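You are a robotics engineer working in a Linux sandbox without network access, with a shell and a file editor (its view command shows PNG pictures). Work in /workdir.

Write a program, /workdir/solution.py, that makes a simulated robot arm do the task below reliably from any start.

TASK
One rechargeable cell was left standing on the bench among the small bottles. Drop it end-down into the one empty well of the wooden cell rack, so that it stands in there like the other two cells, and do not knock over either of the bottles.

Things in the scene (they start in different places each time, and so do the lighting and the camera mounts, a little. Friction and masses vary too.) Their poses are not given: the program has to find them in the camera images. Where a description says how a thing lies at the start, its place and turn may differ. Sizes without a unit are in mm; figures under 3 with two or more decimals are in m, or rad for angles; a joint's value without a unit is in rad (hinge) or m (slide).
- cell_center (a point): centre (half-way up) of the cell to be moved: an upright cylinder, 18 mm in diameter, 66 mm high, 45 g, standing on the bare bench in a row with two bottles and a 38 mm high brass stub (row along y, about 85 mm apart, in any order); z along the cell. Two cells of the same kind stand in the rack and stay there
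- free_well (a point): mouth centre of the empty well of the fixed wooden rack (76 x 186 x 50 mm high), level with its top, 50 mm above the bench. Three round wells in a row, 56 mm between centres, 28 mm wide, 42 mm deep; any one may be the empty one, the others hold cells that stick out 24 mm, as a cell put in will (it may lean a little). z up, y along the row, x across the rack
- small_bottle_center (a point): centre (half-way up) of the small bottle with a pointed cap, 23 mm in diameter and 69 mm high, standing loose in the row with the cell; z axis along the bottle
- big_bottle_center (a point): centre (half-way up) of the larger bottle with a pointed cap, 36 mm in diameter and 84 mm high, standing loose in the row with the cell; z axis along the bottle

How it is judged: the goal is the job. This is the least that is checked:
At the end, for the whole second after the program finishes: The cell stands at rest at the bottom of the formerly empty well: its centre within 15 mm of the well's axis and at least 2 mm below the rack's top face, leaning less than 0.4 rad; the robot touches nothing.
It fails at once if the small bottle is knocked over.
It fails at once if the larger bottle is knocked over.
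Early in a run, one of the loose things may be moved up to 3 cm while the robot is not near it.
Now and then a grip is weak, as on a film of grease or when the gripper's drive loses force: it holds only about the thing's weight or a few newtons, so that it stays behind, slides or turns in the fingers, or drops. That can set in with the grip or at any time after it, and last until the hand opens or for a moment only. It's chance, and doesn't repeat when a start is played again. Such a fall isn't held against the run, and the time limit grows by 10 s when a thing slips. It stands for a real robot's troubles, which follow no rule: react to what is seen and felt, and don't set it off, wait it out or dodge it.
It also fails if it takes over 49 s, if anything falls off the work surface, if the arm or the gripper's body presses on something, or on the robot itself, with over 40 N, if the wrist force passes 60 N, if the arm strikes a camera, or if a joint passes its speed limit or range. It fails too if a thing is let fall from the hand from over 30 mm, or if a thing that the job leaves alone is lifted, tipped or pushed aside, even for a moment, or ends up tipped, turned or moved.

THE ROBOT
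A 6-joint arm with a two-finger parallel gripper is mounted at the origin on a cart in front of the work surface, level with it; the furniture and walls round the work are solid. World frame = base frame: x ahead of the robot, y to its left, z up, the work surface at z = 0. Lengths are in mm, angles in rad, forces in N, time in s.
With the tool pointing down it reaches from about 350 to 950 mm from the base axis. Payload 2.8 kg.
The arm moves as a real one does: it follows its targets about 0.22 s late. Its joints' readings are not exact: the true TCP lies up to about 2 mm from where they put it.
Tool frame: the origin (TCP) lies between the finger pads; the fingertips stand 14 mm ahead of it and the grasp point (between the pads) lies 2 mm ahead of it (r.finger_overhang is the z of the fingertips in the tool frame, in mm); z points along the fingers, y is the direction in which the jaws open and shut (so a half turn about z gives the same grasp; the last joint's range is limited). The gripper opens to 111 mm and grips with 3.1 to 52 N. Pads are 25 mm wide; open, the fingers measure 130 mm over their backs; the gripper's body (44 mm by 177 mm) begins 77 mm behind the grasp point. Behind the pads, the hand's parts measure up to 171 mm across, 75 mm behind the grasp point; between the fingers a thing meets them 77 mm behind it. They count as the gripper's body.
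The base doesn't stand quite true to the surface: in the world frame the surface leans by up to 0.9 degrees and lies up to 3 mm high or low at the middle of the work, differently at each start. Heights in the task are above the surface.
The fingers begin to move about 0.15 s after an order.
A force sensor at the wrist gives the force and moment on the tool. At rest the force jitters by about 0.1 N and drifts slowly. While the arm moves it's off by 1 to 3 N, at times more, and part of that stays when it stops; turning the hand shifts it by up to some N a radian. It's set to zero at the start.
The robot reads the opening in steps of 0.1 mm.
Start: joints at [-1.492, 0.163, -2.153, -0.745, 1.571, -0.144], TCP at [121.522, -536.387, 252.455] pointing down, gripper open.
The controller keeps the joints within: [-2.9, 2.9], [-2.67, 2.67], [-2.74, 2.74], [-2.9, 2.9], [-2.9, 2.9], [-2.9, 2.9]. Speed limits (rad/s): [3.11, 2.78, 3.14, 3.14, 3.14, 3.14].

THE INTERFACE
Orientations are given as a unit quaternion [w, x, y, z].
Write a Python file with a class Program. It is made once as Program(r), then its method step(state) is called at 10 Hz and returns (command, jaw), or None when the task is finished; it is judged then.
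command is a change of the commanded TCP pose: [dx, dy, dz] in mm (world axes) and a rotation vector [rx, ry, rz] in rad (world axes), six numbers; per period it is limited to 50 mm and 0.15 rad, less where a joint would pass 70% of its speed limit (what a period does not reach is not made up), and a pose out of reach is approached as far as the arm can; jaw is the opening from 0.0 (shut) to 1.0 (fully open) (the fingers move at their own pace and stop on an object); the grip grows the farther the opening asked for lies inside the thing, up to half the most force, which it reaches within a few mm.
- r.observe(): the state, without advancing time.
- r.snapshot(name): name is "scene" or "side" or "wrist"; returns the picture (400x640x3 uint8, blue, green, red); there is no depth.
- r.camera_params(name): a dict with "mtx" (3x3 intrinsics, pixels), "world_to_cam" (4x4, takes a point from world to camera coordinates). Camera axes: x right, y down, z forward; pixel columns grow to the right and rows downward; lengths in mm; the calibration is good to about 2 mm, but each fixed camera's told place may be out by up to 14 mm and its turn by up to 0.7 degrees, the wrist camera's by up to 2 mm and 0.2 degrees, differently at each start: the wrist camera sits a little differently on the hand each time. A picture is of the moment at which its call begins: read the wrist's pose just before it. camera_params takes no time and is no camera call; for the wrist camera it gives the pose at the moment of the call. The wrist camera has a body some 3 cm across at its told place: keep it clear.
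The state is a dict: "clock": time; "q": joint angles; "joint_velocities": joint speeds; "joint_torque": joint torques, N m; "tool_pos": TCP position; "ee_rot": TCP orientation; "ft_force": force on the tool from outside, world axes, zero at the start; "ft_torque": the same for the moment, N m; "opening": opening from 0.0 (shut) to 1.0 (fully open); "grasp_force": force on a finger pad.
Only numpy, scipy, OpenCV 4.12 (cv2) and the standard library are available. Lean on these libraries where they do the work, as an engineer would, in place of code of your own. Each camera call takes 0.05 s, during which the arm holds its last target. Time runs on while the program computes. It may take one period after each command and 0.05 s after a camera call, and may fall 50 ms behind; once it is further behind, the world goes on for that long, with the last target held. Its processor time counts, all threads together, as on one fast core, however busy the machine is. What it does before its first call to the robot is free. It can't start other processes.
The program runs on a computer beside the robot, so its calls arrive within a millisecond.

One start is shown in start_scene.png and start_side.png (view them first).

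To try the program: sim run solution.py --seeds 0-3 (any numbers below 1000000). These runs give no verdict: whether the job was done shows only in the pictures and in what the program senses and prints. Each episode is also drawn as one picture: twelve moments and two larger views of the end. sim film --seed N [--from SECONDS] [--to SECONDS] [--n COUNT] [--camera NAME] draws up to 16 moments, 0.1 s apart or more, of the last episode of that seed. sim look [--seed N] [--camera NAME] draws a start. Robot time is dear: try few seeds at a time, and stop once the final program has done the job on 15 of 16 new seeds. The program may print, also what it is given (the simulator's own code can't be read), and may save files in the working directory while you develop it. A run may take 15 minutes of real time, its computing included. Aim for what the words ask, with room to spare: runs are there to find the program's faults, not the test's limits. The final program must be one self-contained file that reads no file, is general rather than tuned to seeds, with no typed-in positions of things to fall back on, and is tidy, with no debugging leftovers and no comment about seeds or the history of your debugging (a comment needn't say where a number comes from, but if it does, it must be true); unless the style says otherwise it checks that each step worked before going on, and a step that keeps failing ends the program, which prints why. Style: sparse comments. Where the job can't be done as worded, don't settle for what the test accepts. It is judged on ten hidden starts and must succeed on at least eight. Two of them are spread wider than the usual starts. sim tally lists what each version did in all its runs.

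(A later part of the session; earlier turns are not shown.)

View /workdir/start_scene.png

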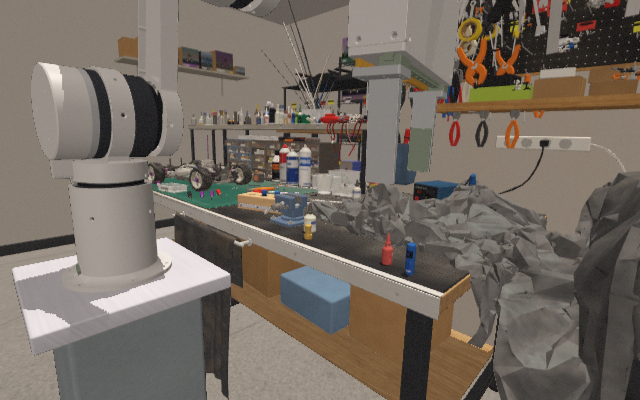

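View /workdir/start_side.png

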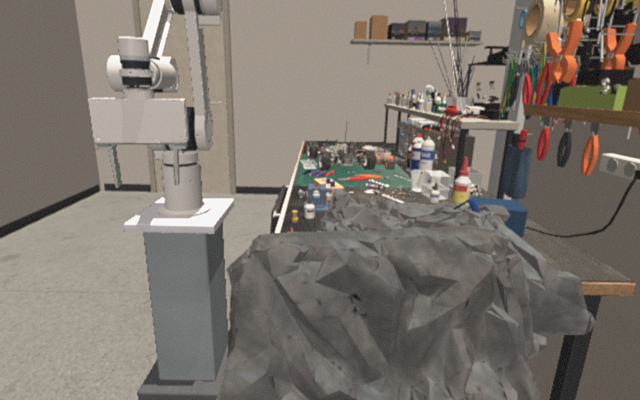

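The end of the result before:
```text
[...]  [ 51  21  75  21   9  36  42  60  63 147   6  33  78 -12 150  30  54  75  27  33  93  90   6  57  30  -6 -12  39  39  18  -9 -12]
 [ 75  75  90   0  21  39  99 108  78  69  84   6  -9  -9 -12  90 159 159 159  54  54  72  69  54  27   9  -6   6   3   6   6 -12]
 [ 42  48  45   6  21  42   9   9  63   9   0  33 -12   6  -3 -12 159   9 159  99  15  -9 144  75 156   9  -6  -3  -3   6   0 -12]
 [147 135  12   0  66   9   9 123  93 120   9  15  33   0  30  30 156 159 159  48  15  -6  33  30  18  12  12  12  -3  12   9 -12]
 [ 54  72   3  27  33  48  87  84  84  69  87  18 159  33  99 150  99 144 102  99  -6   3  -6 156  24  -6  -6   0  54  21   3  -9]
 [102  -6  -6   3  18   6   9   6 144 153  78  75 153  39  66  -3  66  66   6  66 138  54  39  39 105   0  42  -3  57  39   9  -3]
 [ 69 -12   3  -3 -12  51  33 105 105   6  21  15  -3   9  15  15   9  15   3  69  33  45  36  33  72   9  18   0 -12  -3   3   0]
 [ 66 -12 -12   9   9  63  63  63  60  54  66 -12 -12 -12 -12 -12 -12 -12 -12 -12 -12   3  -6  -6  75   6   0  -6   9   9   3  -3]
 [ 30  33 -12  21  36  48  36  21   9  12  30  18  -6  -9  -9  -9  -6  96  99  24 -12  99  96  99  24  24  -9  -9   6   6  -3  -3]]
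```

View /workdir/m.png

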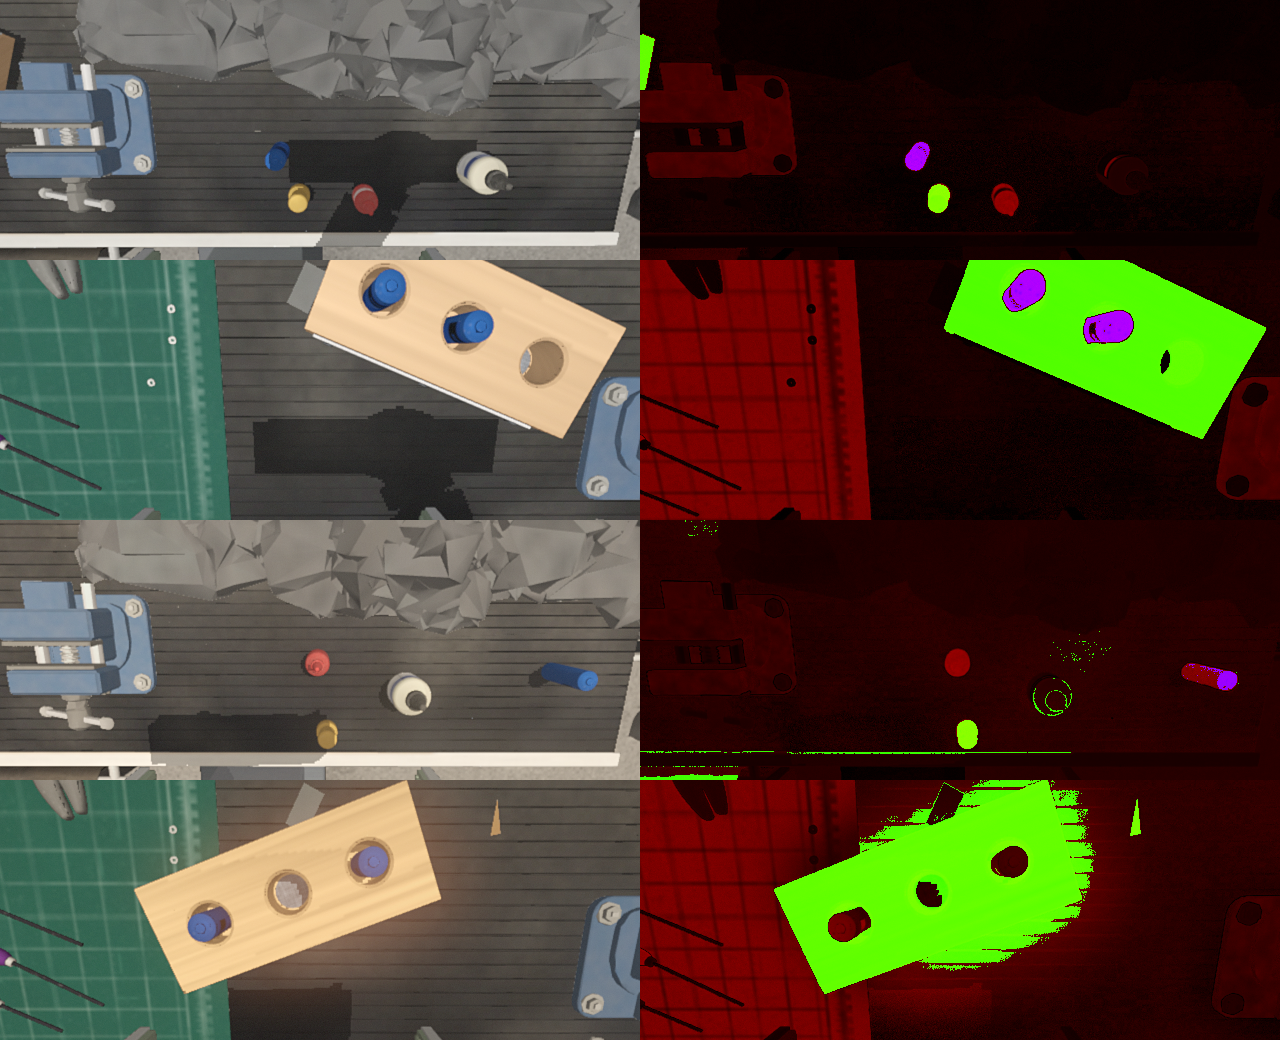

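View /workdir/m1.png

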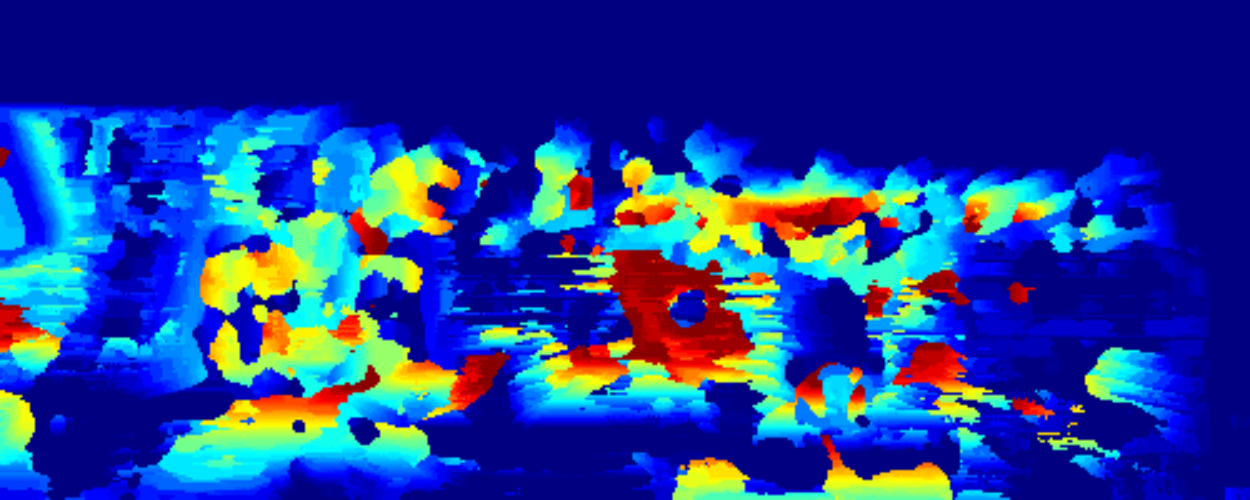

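```bash
cd /workdir; cat > solution.py <<'E'
"""Find the loose cell with the wrist camera and stand it in the rack's empty well."""
from dataclasses import dataclass

import cv2
import numpy as np
from scipy.optimize import least_squares
from scipy.spatial.transform import Rotation as Rot

CELL_R, CELL_H = 9.0, 66.0
RACK_HALF, RACK_H = np.array([38.0, 93.0]), 50.0
WELL_PITCH, WELL_DEPTH = 56.0, 42.0
JAW_SPAN, PAD_HALF, GRASP_Z = 111.0, 12.5, 2.0

GRIP_DEPTH = 28.0  # how far the fingertips reach down the cell
JAW_PICK, JAW_RELEASE = 40.0, 29.0
HOVER_Z, CARRY_Z, SURVEY_Z = 135.0, 165.0, 300.0
ROW_LOOKOUTS = [(450, -250), (480, -80), (450, -400)]
RACK_LOOKOUTS = [(550, 310), (580, 460), (560, 150)]
MAX_TRIES = 4

UP = np.array([0.0, 0.0, 1.0])
HOLD = np.zeros(6)


class Failed(Exception):
    """A step did not work."""


def down(yaw, tilt=0.0):
    """Tool pointing down; a positive tilt leans the hand towards its camera side."""
    return Rot.from_euler("ZYX", [yaw, tilt, np.pi])


def heading(yaw):
    return np.array([np.cos(yaw), np.sin(yaw), 0.0])


def at_height(p, z):
    return np.array([p[0], p[1], z], float)


def grid(centre, half, step):
    s = np.arange(-half, half + step / 2, step)
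    x, y = np.meshgrid(s, s)
    return np.stack([x, y, np.zeros_like(x)], -1) + centre


class View:
    """A wrist picture with its camera model."""

    def __init__(self, params, image):
        self.image = image
        self.P = params["mtx"] @ params["world_to_cam"][:3]
        self.eye = np.linalg.inv(params["world_to_cam"])[:3, 3]
        self.focal = params["mtx"][0, 0]

    def project(self, pts):
        q = pts @ self.P[:, :3].T + self.P[:, 3]
        return q[..., :2] / q[..., 2:]

    def on_plane(self, uv, z):
        rays = np.c_[uv, np.ones(len(uv))] @ np.linalg.inv(self.P[:, :3]).T
        return self.eye + rays * (z - self.eye[2]) / rays[:, 2:]

    def sample(self, layer, pts):
        return cv2.remap(layer.astype(np.float32), self.project(pts).astype(np.float32),
                         None, cv2.INTER_LINEAR)

    def blue(self):
        b, g, r = cv2.split(self.image.astype(np.float32))
        return ((b > 1.12 * g + 6) & (r < 0.5 * (b + g) + 8)).astype(np.uint8)


@dataclass
class Cell:
    centre: np.ndarray
    axis: np.ndarray
    misfit: float = 0.0

    def end(self, sign):
        return self.centre + sign * CELL_H / 2 * self.axis

    def moved(self, rot, shift):
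        return Cell(rot.apply(self.centre) + shift, rot.apply(self.axis), self.misfit)

    def rims(self):
        u = np.cross(self.axis, np.eye(3)[np.argmin(abs(self.axis))])
        u /= np.linalg.norm(u)
        ring = CELL_R * COMPASS @ np.array([u, np.cross(self.axis, u)])
        return np.vstack([self.end(1) + ring, self.end(-1) + ring])


COMPASS = np.array([heading(a)[:2] for a in np.arange(32) * np.pi / 16])


def extents(uv):
    """Support function of a convex outline."""
    return (uv @ COMPASS.T).max(0)


def fit_cell(sightings, guess, shifts, turns=()):
    """Fit the cylinder to (view, pixels) pairs; shifts and turns are its freedoms, one sigma long."""
    shifts, turns = np.reshape(shifts, (-1, 3)), np.reshape(turns, (-1, 3))
    seen = [(view, extents(pixels)) for view, pixels in sightings]

    def cell(x):
        turn = Rot.from_rotvec(x[1 + len(shifts):] @ turns)
        return Cell(guess.centre + x[1:1 + len(shifts)] @ shifts, turn.apply(guess.axis))

    def errors(x):
        rims = cell(x).rims()
        return np.concatenate([extents(v.project(rims)) + 0.2 * x[0] - 0.3 - e for v, e in seen])

    x = least_squares(lambda x: np.r_[errors(x), x], np.zeros(1 + len(shifts) + len(turns)),
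                      loss="soft_l1", max_nfev=20, ftol=1e-3).x
    best = cell(x)
    scale = np.linalg.norm(best.centre - seen[0][0].eye) / seen[0][0].focal
    best.misfit = scale * np.sqrt(np.mean(errors(x) ** 2))
    return best


def blue_blobs(view):
    mask = cv2.morphologyEx(view.blue(), cv2.MORPH_CLOSE, np.ones((3, 3), np.uint8))
    mask = cv2.morphologyEx(mask, cv2.MORPH_OPEN, np.ones((2, 2), np.uint8), anchor=(0, 0))
    contours, _ = cv2.findContours(mask, cv2.RETR_EXTERNAL, cv2.CHAIN_APPROX_SIMPLE)
    return [c[:, 0].astype(float) for c in contours if cv2.contourArea(c) > 60]
E
echo
```

```bash
cd /workdir; sed -i 's/np.ones((2, 2), np.uint8), anchor=(0, 0))/np.ones((3, 3), np.uint8))/' solution.py; cat >> solution.py <<'E'


def cell_pixels(view, cell, margin):
    """Outline points of the blue blobs that lie on an expected cell."""
    hull = cv2.convexHull(view.project(cell.rims()).astype(np.float32))
    margin *= view.focal / np.linalg.norm(cell.centre - view.eye)
    near = [b for b in blue_blobs(view)
            if cv2.pointPolygonTest(hull, tuple(b.mean(0)), True) > -margin]
    if not near:
        raise Failed("the cell is not where it was seen")
    return np.vstack(near)


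def standing_cells(view):
    """Blobs shaped like a cell standing on the bench, best first."""
    cells = []
    for blob in blue_blobs(view):
        centre = view.on_plane(blob.mean(0, keepdims=True), CELL_H / 2)[0]
        if np.ptp(blob, axis=0).max() < 200:
            cells.append(fit_cell([(view, blob)], Cell(centre, UP), np.diag([30.0, 30.0, 3.0])))
    return sorted((c for c in cells if c.misfit < 1.8), key=lambda c: c.misfit)


@dataclass
class Rack:
    top: np.ndarray
    yaw: float

    def world(self, xy):
        return self.top + np.asarray(xy) @ [heading(self.yaw), heading(self.yaw + np.pi / 2)]

    def wells(self):
        return self.world([(0, -WELL_PITCH), (0, 0), (0, WELL_PITCH)])


def spot_rack(view):
    """Rough pose of the rack: the best match of its outline to bright wood colour."""
    step, half = 3.0, 300.0
    centre = at_height(view.eye, RACK_H)
    hsv = cv2.cvtColor(view.image, cv2.COLOR_BGR2HSV)
    wood = (cv2.inRange(hsv, (7, 35, 70), (32, 200, 255)) > 0) * view.image[..., 2]
    plan = view.sample(wood, grid(centre, half, step))
    mid = half / step
    w, h = (2 * np.round(RACK_HALF / step - 0.5) + 1).astype(int)
    best = (-np.inf, None)
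    for yaw in np.radians(np.arange(-90, 90, 3)):
        warp = cv2.getRotationMatrix2D((mid, mid), np.degrees(yaw), 1)
        turned = cv2.warpAffine(plan, warp, plan.shape)
        inner, outer = (cv2.boxFilter(turned, -1, (w + k, h + k), normalize=False) for k in (0, 6))
        _, score, _, peak = cv2.minMaxLoc(inner / (w * h) - (outer - inner) / (6 * (w + h + 6)))
        if score > best[0]:
            xy = (cv2.invertAffineTransform(warp) @ [*peak, 1] - mid) * step
            best = (score, Rack(centre + [*xy, 0], yaw))
    return best[1] if best[0] > 45 else None


def fit_rack(views, rack):
    """Refine the rack's pose, height included, on the edges of its top face."""
    rim, normals = [], []
    for normal in ([1, 0], [-1, 0], [0, 1], [0, -1]):
        for t in np.linspace(-0.9, 0.9, 25):
            rim.append(RACK_HALF * (normal + t * np.abs(normal[::-1])))
            normals.append(normal)
    rim, normals = np.array(rim), np.array(normals)
    reds = [cv2.GaussianBlur(v.image[..., 2].astype(np.float32), (0, 0), 0.8) for v in views]

    def errors(x):
        along = normals @ [heading(x[3]), heading(x[3] + np.pi / 2)]
        model = Rack(x[:3], x[3]).world(rim)
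        return np.concatenate([((v.on_plane(uv, x[2]) - model) * along).sum(1)
                               for v, uv in zip(views, edges)])

    for reach in (9.0, 3.0):
        s = np.arange(-reach, reach, 0.1)
        probes = rack.world(rim[:, None] + normals[:, None] * s[:, None])
        edges = []
        for view, red in zip(views, reds):
            profile = view.sample(red, probes)
            fall = (profile[:, :-12] - profile[:, 12:]).argmax(1) + 6
            edges.append(view.project(probes[np.arange(len(rim)), fall]))
        x = least_squares(errors, [*rack.top, rack.yaw], loss="cauchy", f_scale=0.5,
                          x_scale=[1, 1, 1, 0.01], max_nfev=30).x
        rack = Rack(x[:3], x[3])
    if np.mean(abs(errors(x)) < 1.0) < 0.65 or abs(rack.top[2] - RACK_H) > 18:
        raise Failed("the rack's outline does not fit")
    return rack


def wells_filled(views, rack):
    """For each well, whether a cell's top shows above it."""
    share = [np.mean([v.sample(v.blue(), grid(well + 18 * UP, 12, 1)).mean() for v in views])
             for well in rack.wells()]
    return np.array(share) > 0.15


def clutter(views, around, heights):
    """Points near a place that every view shows as something other than the dark bench."""
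    plan = grid(around, 75, 3)
    masks = []
    for view in views:
        value = view.image.max(2)
        chroma = value - view.image.min(2)
        bench = np.median(view.sample(value, plan))
        masks.append(((value > 1.5 * bench + 10) | (chroma > 35)) & (view.blue() == 0))
    hits = []
    for z in heights:
        votes = np.min([v.sample(m, plan + z * UP) for v, m in zip(views, masks)], 0)
        solid = cv2.morphologyEx((votes > 0.5).astype(np.uint8), cv2.MORPH_OPEN, np.ones((2, 2)))
        hits.append(plan[solid > 0] + z * UP)
    return np.vstack(hits)


def clearest_yaw(cell, obstacles):
    """The hand's yaw that keeps the fingers away from the neighbours with the least turning."""
    def merit(yaw):
        local = Rot.from_euler("z", -yaw).apply(obstacles - cell.centre)[:, :2]
        gap = np.maximum(abs(local) - [PAD_HALF, JAW_PICK / 2 + 12], 0)
        return np.linalg.norm(gap, axis=1).min(initial=22) - 2 * abs(yaw)

    return max(np.radians(np.arange(-90, 91, 10)), key=merit)


class Program:
    def __init__(self, r):
        self.r = r
        self.state = r.observe()
        self.target, self.target_rot = self.pose()
        self.jaw = 1.0
        self.holding = False
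        self.script = self.run()

    def step(self, state):
        self.state = state
        try:
            command = next(self.script, None)
        except Failed as why:
            print(f"Stopped: {why}")
            return None
        return None if command is None else (command, self.jaw)

    def pose(self):
        state = self.r.observe()
        return np.array(state["tool_pos"]), Rot.from_quat(state["ee_rot"], scalar_first=True)

    def look(self):
        return View(self.r.camera_params("wrist"), self.r.snapshot("wrist"))

    def gripped(self):
        return abs(self.state["opening"] * JAW_SPAN - 2 * CELL_R) < 4

    def send(self, shift=HOLD[:3], turn=HOLD[:3]):
        self.target = self.target + shift
        self.target_rot = Rot.from_rotvec(turn) * self.target_rot
        yield np.r_[shift, turn]
        if self.holding and not self.gripped():
            self.holding = False
            raise Failed("the cell slipped out of the fingers")

    def wait(self, ticks):
        for _ in range(ticks):
            yield from self.send()

    def move(self, pos, rot=None, speed=420.0):
        """Straight move of the target with a smooth start and stop; speed is the peak, in mm/s."""
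        shift = pos - self.target
        turn = HOLD[:3] if rot is None else (rot * self.target_rot.inv()).as_rotvec()
        ticks = int(max(15 * np.linalg.norm(shift) / speed, 11 * np.linalg.norm(turn), 2)) + 1
        t = np.linspace(0, 1, ticks + 1)
        for part in np.diff(t * t * (3 - 2 * t)):
            yield from self.send(part * shift, part * turn)

    def settle(self):
        yield from self.wait(2)
        for _ in range(8):
            if np.abs(self.state["joint_velocities"]).max() < 0.015:
                return
            yield from self.send()

    def reach(self, pos, rot=None, speed=420.0):
        """Move, then take out the arm's standing error."""
        yield from self.move(pos, rot, speed)
        yield from self.settle()
        error = pos - self.pose()[0]
        if np.linalg.norm(error) > 10:
            raise Failed("the arm did not get to its pose")
        yield from self.send(error)
        yield from self.wait(2)

    def look_from(self, pos, rot):
        yield from self.move(np.array(pos, float), rot)
        yield from self.settle()
        return self.look()

    def open_jaws(self, width):
        self.holding = False
        self.jaw = width / JAW_SPAN
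        for _ in range(15):
            yield from self.send()
            if self.state["opening"] * JAW_SPAN > width - 2:
                return
        raise Failed("the fingers do not open")

    def lower(self, z, speed):
        """Go straight down to a height, backing off at once on contact."""
        rest = self.state["ft_force"][2]
        ticks_left = 3
        while ticks_left:
            gap = max(self.target[2] - z, 0.0)
            ticks_left -= gap < 0.01
            yield from self.send(-min(gap, speed / 10, 0.5 * gap + 1.5) * UP)
            if self.state["ft_force"][2] - rest > 6:
                yield from self.send((self.pose()[0][2] + 6 - self.target[2]) * UP)
                yield from self.wait(2)
                raise Failed("something blocked the way down")

    def rise(self, z):
        if self.target[2] < z - 1:
            yield from self.move(at_height(self.target, z), speed=300.0)

    def run(self):
        cell = yield from self.find_cell()
        rack, free = yield from self.persist(self.survey_rack)
        for attempt in range(MAX_TRIES):
            try:
                if attempt:
                    cell = yield from self.find_cell()
                held = yield from self.pick(cell)
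                yield from self.insert(held, rack, rack.wells()[free])
                yield from self.check(rack)
                print("Done: the cell stands in the well.")
                return
            except Failed as why:
                print(f"Try {attempt + 1}: {why}")
        raise Failed("the cell could not be put into the well")

    def persist(self, action):
        for tries_left in reversed(range(MAX_TRIES)):
            try:
                return (yield from action())
            except Failed:
                if not tries_left:
                    raise

    def find_cell(self):
        yield from self.rise(HOVER_Z)
        for xy in ROW_LOOKOUTS:
            view = yield from self.look_from((*xy, SURVEY_Z), down(0))
            cells = standing_cells(view)
            if cells:
                return cells[0]
        raise Failed("no loose cell in sight")

    def look_at_rack(self, rack, along):
        """With the camera over the top face, the rack's sides stay hidden."""
        return (yield from self.look_from(rack.world((-60, along)) + 105 * UP, down(rack.yaw)))

    def survey_rack(self):
        for xy in RACK_LOOKOUTS:
            rack = spot_rack((yield from self.look_from((*xy, SURVEY_Z), down(0))))
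            if rack:
                break
        else:
            raise Failed("no rack in sight")
        views = []
        for along in (45, -25):
            views.append((yield from self.look_at_rack(rack, along)))
        rack = fit_rack(views, spot_rack(views[-1]) or rack)
        empty = np.flatnonzero(~wells_filled(views, rack))
        if len(empty) != 1:
            raise Failed(f"{len(empty)} wells look empty")
        return rack, empty[0]

    def pick(self, cell):
        """Grip the standing cell, lift it, and return its pose in the tool frame."""
        self.jaw = 0.7
        first = yield from self.look_from(at_height(cell.centre + [-35, 70, 0], CARRY_Z), down(0))
        cell = min(standing_cells(first) or [cell], key=lambda c: np.linalg.norm(c.centre - cell.centre))
        second = yield from self.look_from(at_height(cell.centre + [-20, -30, 0], HOVER_Z), down(0))
        views = [second, first]
        cell = fit_cell([(v, cell_pixels(v, cell, 4)) for v in views], cell, 20 * np.eye(3))
        if cell.misfit > 1.2:
            raise Failed("the two views of the cell disagree")
        yaw = clearest_yaw(cell, clutter(views, cell.end(-1), (30, 45, 60)))
        grip = cell.end(1) + (self.r.finger_overhang - GRIP_DEPTH) * UP
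        self.jaw = JAW_PICK / JAW_SPAN
        yield from self.reach(grip + 65 * UP, down(yaw))
        view = self.look()
        now = fit_cell([(view, cell_pixels(view, cell, 4))], cell, 20 * np.eye(3)[:2])
        if np.linalg.norm(now.centre - cell.centre) > 4:
            raise Failed("the cell has moved")
        yield from self.lower(self.target[2] - 65, 120.0)
        yield from self.close_jaws()
        pos, rot = self.pose()
        held = cell.moved(rot.inv(), -rot.inv().apply(pos))
        held.centre[1] = 0.0
        yield from self.rise(CARRY_Z)
        return held

    def close_jaws(self):
        self.jaw = 0.0
        yield from self.wait(3)
        for _ in range(10):
            if self.gripped() and self.state["grasp_force"] > 15:
                self.holding = True
                return
            yield from self.send()
        yield from self.open_jaws(JAW_PICK)
        raise Failed("no firm grip on the cell")

    def measure_held(self, held):
        """The cell can have slid or swivelled between the pads."""
        pos, rot = self.pose()
        view = self.look()
        guess = held.moved(rot, pos)
        x, y, _ = rot.as_matrix().T
        cell = fit_cell([(view, cell_pixels(view, guess, 12))], guess,
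                        [1.5 * x, 3 * y, 10 * guess.axis], [0.2 * y, 0.01 * x])
        return cell.moved(rot.inv(), -rot.inv().apply(pos))

    def insert(self, held, rack, well):
        rot = down(rack.yaw)
        yield from self.move(at_height(well, CARRY_Z), rot)
        yield from self.move(well + 20 * UP - rot.apply(held.end(-1)))
        yield from self.settle()
        held = self.measure_held(held)
        yield from self.reach(well + 8 * UP - rot.apply(held.end(-1)))
        yield from self.lower(self.target[2] - 12, 25.0)
        yield from self.lower(well[2] + self.r.finger_overhang + 4, 70.0)
        yield from self.open_jaws(JAW_RELEASE)
        yield from self.wait(2)
        yield from self.rise(HOVER_Z)

    def check(self, rack):
        self.jaw = 1.0
        view = yield from self.look_at_rack(rack, 15)
        if not wells_filled([view], rack).all():
            raise Failed("the well is still empty")
E
cat > hooks.py <<'E'


import pickle, os, time
np.set_printoptions(precision=2,suppress=True,linewidth=200)
_P=Program
def _wrap(name,fmt):
    f=globals()[name]
    def g(*a,**k):
        t=time.process_time(); o=f(*a,**k); print('   ',name,fmt(o),f'{time.process_time()-t:.3f}s'); return o
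    globals()[name]=g
for _n in ['standing_cells','spot_rack','fit_rack','wells_filled','clearest_yaw']: _wrap(_n,lambda o:o)
_fc=fit_cell
def fit_cell(s,*a,**k):
    o=_fc(s,*a,**k)
    if len(s)>1: print('    fit',o)
    return o
class Program(_P):
    def __init__(s,r):
        s.views=[]; s.tr=[]; s.id=len(os.listdir('d')); print('log',s.id); super().__init__(r)
    def look(s):
        v=super().look(); s.views.append((s.state['clock'],s.r.camera_params('wrist'),v.image,s.pose()[0],s.pose()[1].as_quat())); return v
    def measure_held(s,h,*a):
        o=super().measure_held(h,*a); print('   ',s.state['clock'],'held',h.centre,'->',o); return o
    def step(s,st):
        o=super().step(st); s.tr.append((st,s.target.copy(),s.jaw,s.holding))
        if o is None or st['clock']>48: pickle.dump((s.views,s.tr),open(f'd/r{s.id}.pk','wb'))
        return o
E
cat > dev.sh <<'E'
cat solution.py hooks.py $2 > dev.py; sim run dev.py --seeds $1
E
cat > show.py <<'E'
import sys,pickle,cv2,numpy as np
V,tr=pickle.load(open(f'd/r{sys.argv[1]}.pk','rb'))
if len(sys.argv)>2: V=V[int(sys.argv[2]):int(sys.argv[3])]
ims=[cv2.putText(v[2].copy(),f'{v[0]:.1f}',(5,20),0,.6,(0,255,255),2) for v in V]
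while len(ims)%3: ims.append(ims[0]*0)
cv2.imwrite('m.png',np.vstack([np.hstack(ims[i:i+3]) for i in range(0,len(ims),3)]))
E
cat > tr.py <<'E'
import sys,pickle,numpy as np
np.set_printoptions(precision=1,suppress=True,linewidth=200)
V,tr=pickle.load(open(f'd/r{sys.argv[1]}.pk','rb'))
for st,t,j,h in tr:
    if float(sys.argv[2])<=st['clock']<=float(sys.argv[3]): print(f"{st['clock']:.2f}",st['tool_pos'],t,st['ft_force'],f"{st['opening']*111:.1f} {st['grasp_force']:.1f} {j:.2f}",h)
E
mv tr.py trace_.py
python3 - <<'E'
import pickle,time
from solution import *
for k in (0,1):
    V=[View(c,i) for c,i,_ in pickle.load(open(f'd/s{k}.pk','rb'))]
    for v in V:
        t=time.time(); print(standing_cells(v),spot_rack(v),time.time()-t)
    r=fit_rack(V[3:5],spot_rack(V[4])); print(r,wells_filled(V[3:5],r))
E
```

```text
[Cell(centre=array([ 463.62091088, -122.51953267,   28.40367281]), axis=array([0., 0., 1.]), misfit=np.float64(0.45375145836138586))] None 0.05168294906616211
[Cell(centre=array([ 463.9070549 , -124.99804391,   32.62220819]), axis=array([0., 0., 1.]), misfit=np.float64(0.3560120621699524))] None 0.07843971252441406
[Cell(centre=array([ 465.70615366, -143.44771314,   28.92159642]), axis=array([0., 0., 1.]), misfit=np.float64(0.5328985615467662))] Rack(top=array([566.38500767, 218.68093045,  50.        ]), yaw=np.float64(-0.3665191429188092)) 0.1071786880493164
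[Cell(centre=array([592.15766623, 275.92059986,  33.39459056]), axis=array([0., 0., 1.]), misfit=np.float64(0.37586074585380513)), Cell(centre=array([570.61750192, 220.49024008,  28.12966416]), axis=array([0., 0., 1.]), misfit=np.float64(0.8361408156344493))] Rack(top=array([570.5063691 , 222.84821809,  50.        ]), yaw=np.float64(-0.3665191429188092)) 0.06648755073547363
[Cell(centre=array([592.50391154, 274.68128294,  33.23164825]), axis=array([0., 0., 1.]), misfit=np.float64(0.372140852250814)), Cell(centre=array([571.84126304, 208.4547193 ,   3.46385898]), axis=array([0., 0., 1.]), misfit=np.float64(1.2823756855499204))] Rack(top=array([566.88704208, 221.87950601,  50.        ]), yaw=np.float64(-0.3665191429188092)) 0.05800437927246094
[Cell(centre=array([630.85416393, 234.17460123, -42.309559  ]), axis=array([0., 0., 1.]), misfit=np.float64(1.0524621747681357))] Rack(top=array([557.05720176, 242.20871036,  50.        ]), yaw=np.float64(0.0)) 0.055005788803100586
Rack(top=array([567.26386124, 226.50879787,  55.51821952]), yaw=np.float64(-0.38703623140496696)) [False  True  True]
[Cell(centre=array([ 462.96636236, -402.37829061,   30.75742231]), axis=array([0., 0., 1.]), misfit=np.float64(0.4895795646094232))] Rack(top=array([332.73336189, -34.72575088,  50.        ]), yaw=np.float64(0.10471975511965978)) 0.04187965393066406
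[Cell(centre=array([ 461.35851257, -407.2651176 ,   22.56189841]), axis=array([0., 0., 1.]), misfit=np.float64(0.5547596127939566))] Rack(top=array([ 340.18373034, -376.50830869,   50.        ]), yaw=np.float64(0.05235987755982989)) 0.04080057144165039
[] Rack(top=array([553.47930294, 302.45106675,  50.        ]), yaw=np.float64(0.3665191429188092)) 0.043326616287231445
[Cell(centre=array([561.77591364, 282.60467431,  31.14310078]), axis=array([0., 0., 1.]), misfit=np.float64(0.7535694597674447))] Rack(top=array([541.17302562, 340.45431168,  50.        ]), yaw=np.float64(0.3665191429188092)) 0.04891681671142578
[Cell(centre=array([561.89782508, 278.70193235,   9.75759371]), axis=array([0., 0., 1.]), misfit=np.float64(1.2424740678979922))] Rack(top=array([542.50513499, 338.41051847,  50.        ]), yaw=np.float64(0.3665191429188092)) 0.05037069320678711
[Cell(centre=array([520.33793787, 386.35311585,  28.15317236]), axis=array([0., 0., 1.]), misfit=np.float64(1.6822959538477784))] Rack(top=array([540.96563509, 335.23792521,  50.        ]), yaw=np.float64(0.3665191429188092)) 0.054117679595947266
Rack(top=array([541.32378065, 336.95544963,  51.03310854]), yaw=np.float64(0.3568797806881108)) [ True False  True]
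```

```bash
cd /workdir; sh dev.sh 0-3; python3 show.py 2
```

View /workdir/m.png

```text
seed 0: ran (36.92 s, 0.37 s of it while the program computed)
  peaks (forces smoothed over 0.04 s; joint_speed as a share of its limit): {'wrist_N': 50.93, 'joint_speed': 0.41}
  printed:
    log 2
        standing_cells [Cell(centre=array([ 463.91, -124.21,   31.56]), axis=array([0., 0., 1.]), misfit=np.float64(0.45411065315541577))] 0.043s
        spot_rack Rack(top=array([571.65, 225.51,  50.  ]), yaw=np.float64(-0.3665191429188092)) 0.031s
        spot_rack Rack(top=array([573.39, 231.38,  50.  ]), yaw=np.float64(-0.3665191429188092)) 0.031s
        fit_rack Rack(top=array([569.65, 225.58,  56.62]), yaw=np.float64(-0.3875581479606275)) 0.020s
        wells_filled [False  True  True] 0.028s
        standing_cells [Cell(centre=array([ 466.31, -142.38,   33.36]), axis=array([0., 0., 1.]), misfit=np.float64(0.247376137237846))] 0.100s
        fit Cell(centre=array([ 466.22, -142.61,   32.46]), axis=array([0., 0., 1.]), misfit=np.float64(0.35695012845868207))
        clearest_yaw 0.0 0.000s
        15.1083 held [-0.73  0.   19.6 ] -> Cell(centre=array([-2.48,  0.86, 21.73]), axis=array([ 0.02,  0.02, -1.  ]), misfit=np.float64(0.21831455782614725))
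    Try 1: something blocked the way down
        standing_cells [Cell(centre=array([ 440.18, -249.81,  272.64]), axis=array([0., 0., 1.]), misfit=np.float64(0.28989975824956915))] 0.071s
    Try 2: the cell slipped out of the fingers
        standing_cells [Cell(centre=array([ 447.65, -249.5 ,   32.72]), axis=array([0., 0., 1.]), misfit=np.float64(0.6128938539856577))] 0.057s
        standing_cells [Cell(centre=array([ 446.94, -249.23,   33.  ]), axis=array([0., 0., 1.]), misfit=np.float64(0.2843433656357105))] 0.055s
        fit Cell(centre=array([ 446.72, -249.38,   32.17]), axis=array([0., 0., 1.]), misfit=np.float64(0.39571980347133207))
        clearest_yaw -0.6981317007977318 0.000s
        30.3167 held [ 1.71  0.   18.09] -> Cell(centre=array([-1.31,  0.7 , 21.33]), axis=array([ 0.02,  0.02, -1.  ]), misfit=np.float64(0.1707779226693412))
    Try 3: something blocked the way down
        standing_cells [Cell(centre=array([ 422.08, -247.02,  244.8 ]), axis=array([0., 0., 1.]), misfit=np.float64(0.8577366564155782))] 0.035s
    Try 4: the cell slipped out of the fingers
    Stopped: the cell could not be put into the well
seed 1: ran (33.08 s, 0.13 s of it while the program computed)
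  peaks (forces smoothed over 0.04 s; joint_speed as a share of its limit): {'wrist_N': 45.76, 'joint_speed': 0.29}
  printed:
    log 2
        standing_cells [Cell(centre=array([ 462.91, -402.62,   30.23]), axis=array([0., 0., 1.]), misfit=np.float64(0.547068418859976))] 0.019s
        spot_rack Rack(top=array([542.54, 339.21,  50.  ]), yaw=np.float64(0.3665191429188092)) 0.047s
        spot_rack Rack(top=array([538.72, 338.62,  50.  ]), yaw=np.float64(0.3665191429188092)) 0.045s
        fit_rack Rack(top=array([541.01, 336.28,  50.47]), yaw=np.float64(0.35745360236568074)) 0.024s
        wells_filled [ True False  True] 0.028s
        standing_cells [Cell(centre=array([ 485.68, -412.92,   28.07]), axis=array([0., 0., 1.]), misfit=np.float64(0.381354266722515))] 0.013s
        fit Cell(centre=array([ 485.91, -412.02,   31.55]), axis=array([0., 0., 1.]), misfit=np.float64(0.3732006551970766))
        clearest_yaw 0.0 0.000s
        17.6833 held [ 0.75  0.   18.28] -> Cell(centre=array([-2.07, -1.12, 23.08]), axis=array([ 0.03,  0.01, -1.  ]), misfit=np.float64(0.18596568895551738))
    Try 1: something blocked the way down
        standing_cells [Cell(centre=array([ 431.95, -246.02,  262.21]), axis=array([0., 0., 1.]), misfit=np.float64(0.7559527671151385))] 0.022s
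    Try 2: the cell slipped out of the fingers
        standing_cells [] 0.014s
        standing_cells [] 0.020s
        standing_cells [] 0.020s
    Try 3: no loose cell in sight
        standing_cells [] 0.014s
        standing_cells [] 0.014s
        standing_cells [] 0.024s
    Try 4: no loose cell in sight
    Stopped: the cell could not be put into the well
seed 2: ran (31.47 s, 0.32 s of it while the program computed)
  peaks (forces smoothed over 0.04 s; joint_speed as a share of its limit): {'wrist_N': 15.37, 'joint_speed': 0.43}
  printed:
    log 2
        standing_cells [Cell(centre=array([ 442.53, -159.53,   31.42]), axis=array([0., 0., 1.]), misfit=np.float64(0.43647001063493884))] 0.102s
        spot_rack Rack(top=array([450.7 , 266.35,  50.  ]), yaw=np.float64(-0.3141592653589793)) 0.038s
        spot_rack Rack(top=array([451.84, 262.86,  50.  ]), yaw=np.float64(-0.3141592653589793)) 0.030s
        fit_rack Rack(top=array([450.13, 262.05,  53.26]), yaw=np.float64(-0.3291201848426848)) 0.012s
        wells_filled [False  True  True] 0.024s
        standing_cells [Cell(centre=array([ 456.24, -147.96,   32.66]), axis=array([0., 0., 1.]), misfit=np.float64(0.19590397811269872))] 0.102s
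        fit Cell(centre=array([ 455.93, -148.53,   29.05]), axis=array([0., 0., 1.]), misfit=np.float64(0.3292923342166474))
        clearest_yaw -1.0471975511965976 0.000s
        16.3917 held [-0.8   0.   19.48] -> Cell(centre=array([-5.01,  0.45, 23.13]), axis=array([ 0.03,  0.02, -1.  ]), misfit=np.float64(0.20403136256222207))
    Try 1: something blocked the way down
        standing_cells [Cell(centre=array([ 410.2 , -244.68,  213.98]), axis=array([0., 0., 1.]), misfit=np.float64(0.7960361395356217))] 0.058s
    Try 2: the cell slipped out of the fingers
        standing_cells [] 0.081s
        standing_cells [] 0.098s
        standing_cells [] 0.036s
    Try 3: no loose cell in sight
        standing_cells [] 0.076s
        standing_cells [] 0.053s
        standing_cells [] 0.024s
    Try 4: no loose cell in sight
    Stopped: the cell could not be put into the well
seed 3: ran (33.32 s, 0.12 s of it while the program computed)
  peaks (forces smoothed over 0.04 s; joint_speed as a share of its limit): {'wrist_N': 49.67, 'joint_speed': 0.33}
  printed:
    log 2
        standing_cells [Cell(centre=array([ 421.24, -225.05,   33.  ]), axis=array([0., 0., 1.]), misfit=np.float64(0.3554988224676364))] 0.049s
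        spot_rack Rack(top=array([456.81, 273.32,  50.  ]), yaw=np.float64(0.05235987755982989)) 0.043s
        spot_rack Rack(top=array([459.16, 270.52,  50.  ]), yaw=np.float64(0.05235987755982989)) 0.037s
        fit_rack Rack(top=array([458.1 , 269.31,  50.32]), yaw=np.float64(0.06384954205679588)) 0.016s
        wells_filled [ True  True False] 0.024s
        standing_cells [Cell(centre=array([ 440.27, -232.12,   31.49]), axis=array([0., 0., 1.]), misfit=np.float64(0.4223169421766221))] 0.028s
        fit Cell(centre=array([ 439.95, -233.21,   26.98]), axis=array([0., 0., 1.]), misfit=np.float64(0.40009232379421145))
        clearest_yaw 0.0 0.000s
        16.4667 held [ 1.2   0.   18.39] -> Cell(centre=array([-1.32,  0.43, 22.84]), axis=array([ 0., -0., -1.]), misfit=np.float64(0.23473006585206607))
    Try 1: something blocked the way down
        standing_cells [] 0.021s
        standing_cells [Cell(centre=array([472.69, -81.68, 281.31]), axis=array([0., 0., 1.]), misfit=np.float64(0.7995988674954414))] 0.055s
    Try 2: the cell slipped out of the fingers
        standing_cells [] 0.046s
        standing_cells [] 0.049s
        standing_cells [] 0.019s
    Try 3: no loose cell in sight
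        standing_cells [] 0.029s
        standing_cells [] 0.032s
        standing_cells [] 0.020s
    Try 4: no loose cell in sight
    Stopped: the cell could not be put into the well
seed 0 drawn, picture: /workdir/pics/film_7_0.png
seed 1 drawn, picture: /workdir/pics/film_7_1.png
seed 2 drawn, picture: /workdir/pics/film_7_2.png
seed 3 drawn, picture: /workdir/pics/film_7_3.png
4 run
```

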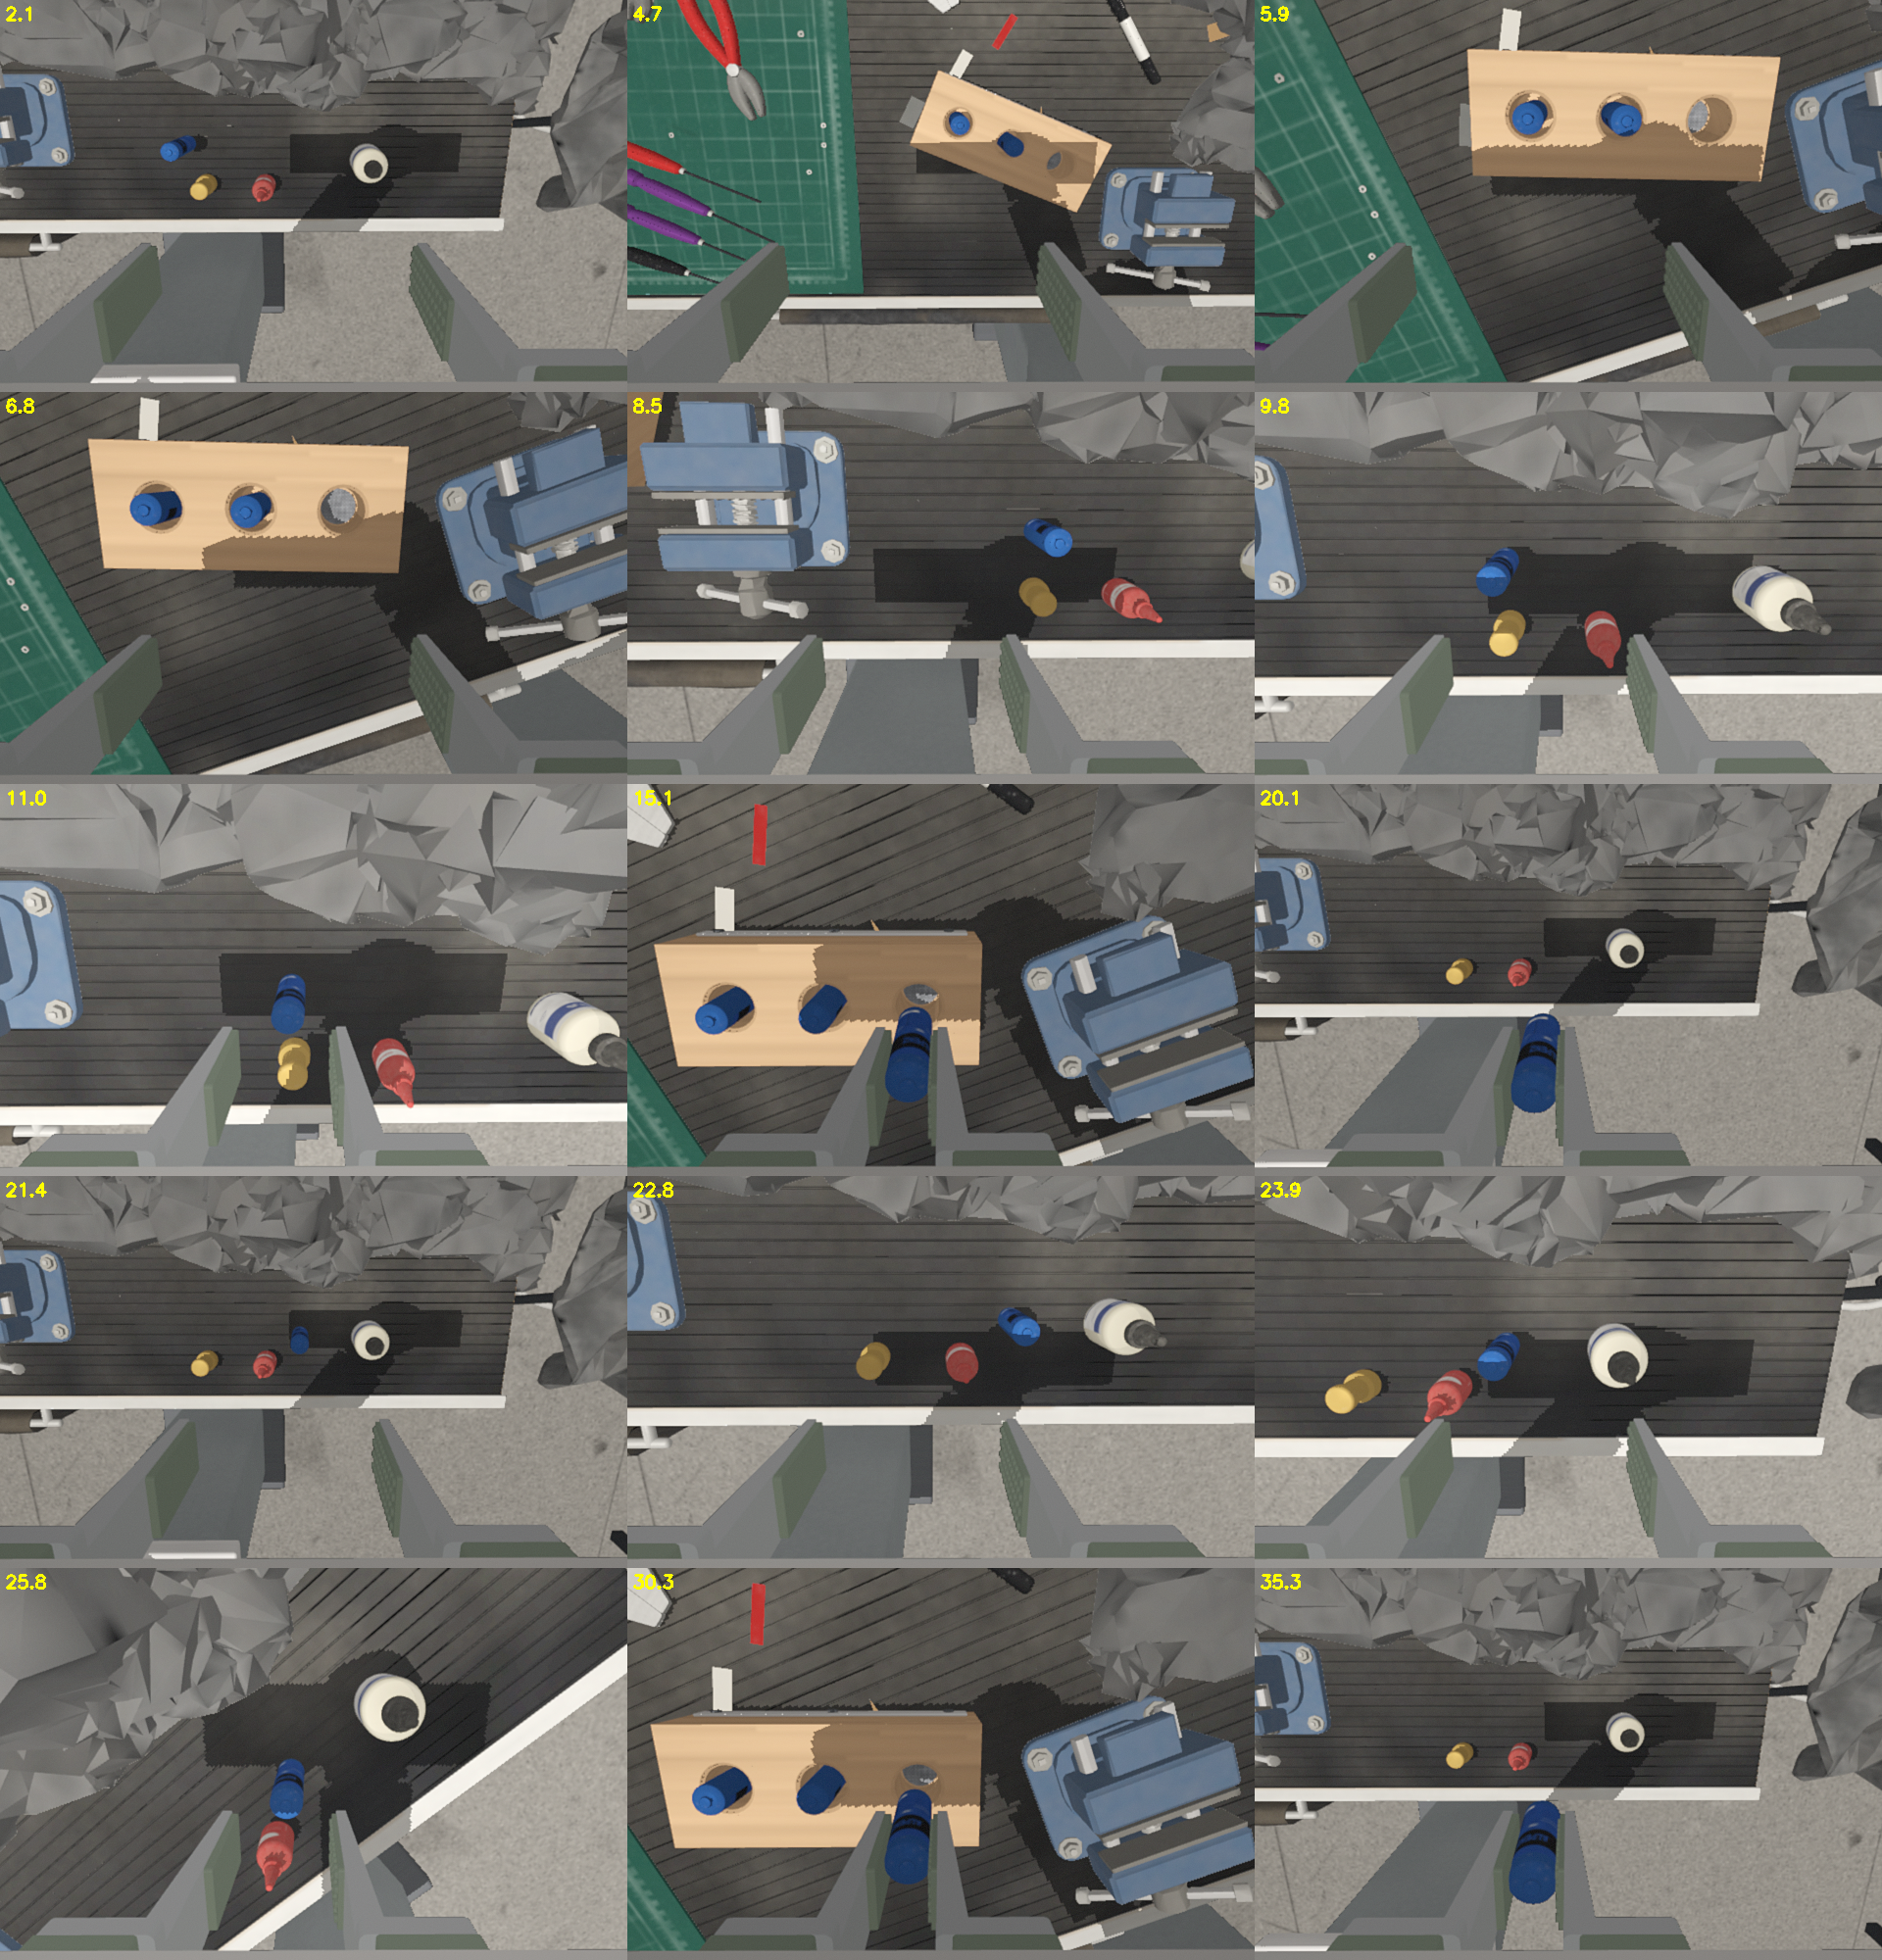

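```bash
cd /workdir; ls d; python3 trace_.py 2 10.8 18.6
```

```bash
cd /workdir; sim film --seed 0 --from 15.5 --to 18 --n 12
```

```text
r2.pk
s0.pk
s1.pk
10.86 [ 466.3 -143.   117.1] [ 466.5 -141.9  116.1] [-5.3 -2.6  0.2] 40.0 0.0 0.36 False
10.96 [ 466.6 -142.7  117.2] [ 466.5 -141.9  104.1] [-4.9 -2.4 -0.3] 40.0 0.0 0.36 False
11.11 [ 466.8 -142.5  117.4] [ 466.5 -141.9   92.1] [-5.4 -2.9 -0.5] 40.0 0.0 0.36 False
11.21 [ 468.6 -143.3  116.1] [ 466.5 -141.9   80.1] [-5.6 -1.6 -0.2] 40.0 0.0 0.36 False
11.31 [ 469.8 -143.9  107.9] [ 466.5 -141.9   68.1] [-5.3 -3.6  0.6] 40.0 0.0 0.36 False
11.41 [ 470.2 -144.    96.1] [ 466.5 -141.9   58.1] [-4.3 -4.1 -1.8] 40.0 0.0 0.36 False
11.51 [ 470.3 -144.1   83.9] [ 466.5 -141.9   53.1] [-4.8 -2.6 -1.8] 40.0 0.0 0.36 False
11.61 [ 469.8 -143.9   72. ] [ 466.5 -141.9   51.1] [-6.  -3.2  0. ] 40.0 0.0 0.36 False
11.71 [ 468.6 -143.3   61.8] [ 466.5 -141.9   51.1] [-5.2 -3.  -0. ] 40.0 0.0 0.36 False
11.81 [ 467.9 -142.9   55.5] [ 466.5 -141.9   51.1] [-5.4 -2.7 -0.3] 40.0 0.0 0.36 False
11.91 [ 467.9 -143.    53.4] [ 466.5 -141.9   51.1] [-4.5 -2.6 -0. ] 40.0 0.0 0.36 False
12.01 [ 468.4 -143.2   53.5] [ 466.5 -141.9   51.1] [-4.9 -3.  -0.7] 40.0 0.0 0.00 False
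12.11 [ 468.7 -143.3   53.7] [ 466.5 -141.9   51.1] [-4.8 -2.7 -0.2] 40.0 0.0 0.00 False
12.21 [ 467.8 -142.9   53.1] [ 466.5 -141.9   51.1] [-5.2 -2.9  0. ] 37.3 0.0 0.00 False
12.31 [ 467.2 -142.6   52.4] [ 466.5 -141.9   51.1] [-5.3 -2.2 -0.1] 26.6 0.0 0.00 False
12.41 [ 466.9 -142.4   52.1] [ 466.5 -141.9   59.5] [-5.6 -2.4  1. ] 17.4 25.9 0.00 True
12.51 [ 466.9 -142.5   52. ] [ 466.5 -141.9   80.6] [-5.2 -2.5  3.6] 17.4 25.9 0.00 True
12.61 [ 466.4 -142.2   52.4] [ 466.5 -141.9  108. ] [-5.2 -1.7 -0.5] 17.4 25.9 0.00 True
12.71 [ 463.9 -141.    58. ] [ 466.5 -141.9  135.5] [-5.7 -3.6 -1.2] 17.4 25.9 0.00 True
12.81 [ 464.2 -141.1   75.9] [ 466.5 -141.9  156.6] [-5.9 -2.1 -1. ] 17.4 25.9 0.00 True
12.91 [ 463.3 -140.7  100.2] [ 466.5 -141.9  165. ] [-5.1 -2.8 -1.6] 17.4 25.9 0.00 True
13.01 [ 463.5 -140.8  125.9] [ 468.1 -135.7  165. ] [-4.7 -4.7 -0.2] 17.4 25.9 0.00 True
13.11 [ 464.8 -141.4  147.4] [ 472.5 -118.5  165. ] [-5.  -1.9  0.2] 17.4 25.9 0.00 True
13.21 [ 465.3 -139.4  158.5] [479.3 -92.6 165. ] [-4.8 -3.7  0.5] 17.4 25.9 0.00 True
13.31 [ 466.9 -131.4  161.1] [487.7 -60.  165. ] [-5.  -3.5 -0.9] 17.4 25.9 0.00 True
13.41 [ 470.7 -115.4  160.9] [497.3 -23.2 165. ] [-4.1 -2.5 -0.9] 17.4 25.9 0.00 True
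13.51 [477.1 -91.8 161.4] [507.5  15.9 165. ] [-5.7 -1.3 -1.3] 17.4 25.9 0.00 True
13.61 [486.  -61.9 163.8] [517.6  55.  165. ] [-5.7 -2.1 -2. ] 17.4 25.9 0.00 True
13.71 [496.2 -27.4 166. ] [527.2  91.9 165. ] [-6.5 -2.3 -0.9] 17.4 25.9 0.00 True
13.81 [506.2   9.8 166.2] [535.7 124.4 165. ] [-6.8 -3.6  0.3] 17.4 25.9 0.00 True
13.91 [516.   47.4 165.9] [542.4 150.4 165. ] [-5.6 -3.4 -0.3] 17.4 25.9 0.00 True
14.01 [525.   83.4 165.6] [546.9 167.5 165. ] [-5.4 -1.8  1.5] 17.4 25.9 0.00 True
14.11 [532.8 115.5 165.3] [548.5 173.7 165. ] [-3.8 -0.4  1.1] 17.4 25.9 0.00 True
14.21 [538.8 141.4 164.9] [548.7 173.6 155.7] [-2.9 -0.2 -0. ] 17.4 25.9 0.00 True
14.31 [542.7 159.  164.5] [549.  173.5 138.5] [-4.4  0.6  0.2] 17.4 25.9 0.00 True
14.41 [544.4 168.  161.8] [549.2 173.4 129.2] [-2.8 -1.2  0.4] 17.4 25.9 0.00 True
14.51 [545.9 171.2 153.5] [549.2 173.4 129.2] [-4.1 -0.7  1.6] 17.4 25.9 0.00 True
14.61 [547.8 172.2 141.7] [549.2 173.4 129.2] [-3.8 -1.7 -0.2] 17.4 25.9 0.00 True
14.71 [548.7 172.6 132.7] [549.2 173.4 129.2] [-4.4 -1.2 -1.1] 17.4 25.9 0.00 True
14.81 [549.7 172.9 130.5] [549.2 173.4 129.2] [-3.7 -0.7 -0.2] 17.4 25.9 0.00 True
14.91 [550.7 173.3 131.5] [549.2 173.4 129.2] [-4.4 -1.5 -0.8] 17.4 25.9 0.00 True
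15.01 [550.9 173.4 131.8] [549.2 173.4 129.2] [-4.4 -1.2 -0.6] 17.4 25.9 0.00 True
15.11 [550.1 173.2 131.2] [549.8 173.2 126.7] [-4.4 -0.9 -0.4] 17.4 25.9 0.00 True
15.26 [549.8 173.2 131.1] [551.  172.9 121.9] [-4.5 -1.3 -0.2] 17.4 25.9 0.00 True
15.36 [550.  173.2 130.1] [551.6 172.7 119.3] [-4.1 -1.6 -0.7] 17.4 25.9 0.00 True
15.46 [550.2 173.1 127.2] [551.6 172.7 119.3] [-3.9 -0.4  0.2] 17.4 25.9 0.00 True
15.56 [550.  173.1 122.8] [551.6 172.7 119.3] [-4.  -2.1 -0.6] 17.4 25.9 0.00 True
15.66 [549.8 173.  119.5] [551.6 172.7 119.3] [-2.9 -1.3 -1.4] 17.4 25.9 0.00 True
15.76 [550.  173.  118.8] [551.6 172.7 119.3] [-3.2 -0.7 -0.6] 17.4 25.9 0.00 True
15.86 [550.2 173.1 119.1] [553.1 172.4 119.6] [-4.1 -0.8 -0.7] 17.4 25.9 0.00 True
15.96 [550.3 173.1 119.2] [553.1 172.4 119.6] [-4.1 -0.7 -0.6] 17.4 25.9 0.00 True
16.06 [550.3 173.1 119.1] [553.1 172.4 119.6] [-3.9 -0.8 -0.7] 17.4 25.9 0.00 True
16.16 [550.3 173.1 119.2] [553.1 172.4 117.1] [-4.5 -0.7 -1.1] 17.4 25.9 0.00 True
16.26 [551.6 173.3 120.1] [553.1 172.4 114.6] [-4.  -1.2 -0.4] 17.4 25.9 0.00 True
16.36 [552.1 173.4 119.6] [553.1 172.4 112.1] [-4.  -1.6 -0.2] 17.4 25.9 0.00 True
16.46 [552.  173.4 117.4] [553.1 172.4 109.6] [-4.3 -1.1 -0.2] 17.4 25.9 0.00 True
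16.56 [552.5 172.7 115. ] [553.1 172.4 107.6] [-4.3 -1.3 -0.8] 17.4 25.9 0.00 True
16.66 [553.1 172.2 112.6] [553.1 172.4 107.6] [-4.4 -0.8 -0.4] 17.4 25.9 0.00 True
16.76 [553.5 172.1 110.6] [553.1 172.4 107.6] [-4.5 -0.6 -0.7] 17.4 25.9 0.00 True
16.86 [553.6 172.  109.1] [553.1 172.4 107.6] [-3.8 -1.2 -0.5] 17.4 25.9 0.00 True
16.96 [553.8 172.  108.7] [553.1 172.4 100.6] [-4.  -1.5 -0.7] 17.4 25.9 0.00 True
17.06 [554.1 172.1 109. ] [553.1 172.4  93.6] [-3.8 -1.5 -0. ] 17.4 25.9 0.00 True
17.16 [554.9 172.2 108.1] [553.1 172.4  86.6] [-4.4 -0.5  0.5] 17.4 25.9 0.00 True
17.26 [556.  172.4 104. ] [553.1 172.4 110. ] [-11.   -1.6  31.4] 17.4 25.9 0.00 True
17.36 [558.9 172.8 101.1] [553.1 172.4 110. ] [-11.8  -6.4  48.7] 17.4 26.1 0.00 True
17.46 [557.7 172.7  99.5] [553.1 172.4 110. ] [-0.2 -0.8 16.1] 17.4 26.0 0.00 True
17.56 [554.4 172.1 101.2] [553.1 172.4 116.5] [-4.9 -0.3 -2.6] 17.4 26.0 0.00 True
17.66 [554.1 172.1 105.8] [553.1 172.4 128.5] [-4.8 -0.3 -0.5] 17.4 26.0 0.00 True
17.76 [553.2 171.9 109.6] [553.1 172.4 135. ] [-4.8 -0.9 -1.2] 17.4 26.0 0.00 True
17.86 [551.7 171.7 115.6] [552.  168.2 136.6] [-3.7 -0.3 -1.6] 17.4 26.0 0.00 True
17.96 [550.9 171.6 124.9] [549.1 156.2 141.3] [-5.1  0.6  0.9] 17.4 26.0 0.00 True
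18.06 [551.5 170.5 133.1] [544.6 137.6 148.6] [-4.5 -0.4 -0.2] 17.4 26.0 0.00 True
18.16 [553.1 165.4 139. ] [538.6 113.2 158.1] [-4.7 -0.8 -2. ] 17.4 26.0 0.00 True
18.26 [551.8 153.8 144. ] [531.6  84.3 169.4] [-4.3 -1.  -1.3] 17.4 26.0 0.00 True
18.36 [547.1 136.  150.2] [523.6  51.7 182.2] [-4.  -0.8  1.8] 17.4 26.0 0.00 True
18.46 [541.9 112.7 159.6] [515.   16.5 195.9] [-4.8 -1.2 -0.8] 17.4 26.0 0.00 True
18.56 [535.6  84.7 171. ] [506.1 -20.2 210.2] [-7.1 -0.7  2.5] 17.4 26.0 0.00 True
```

```text
picture: /workdir/pics/part_0_0.png
```

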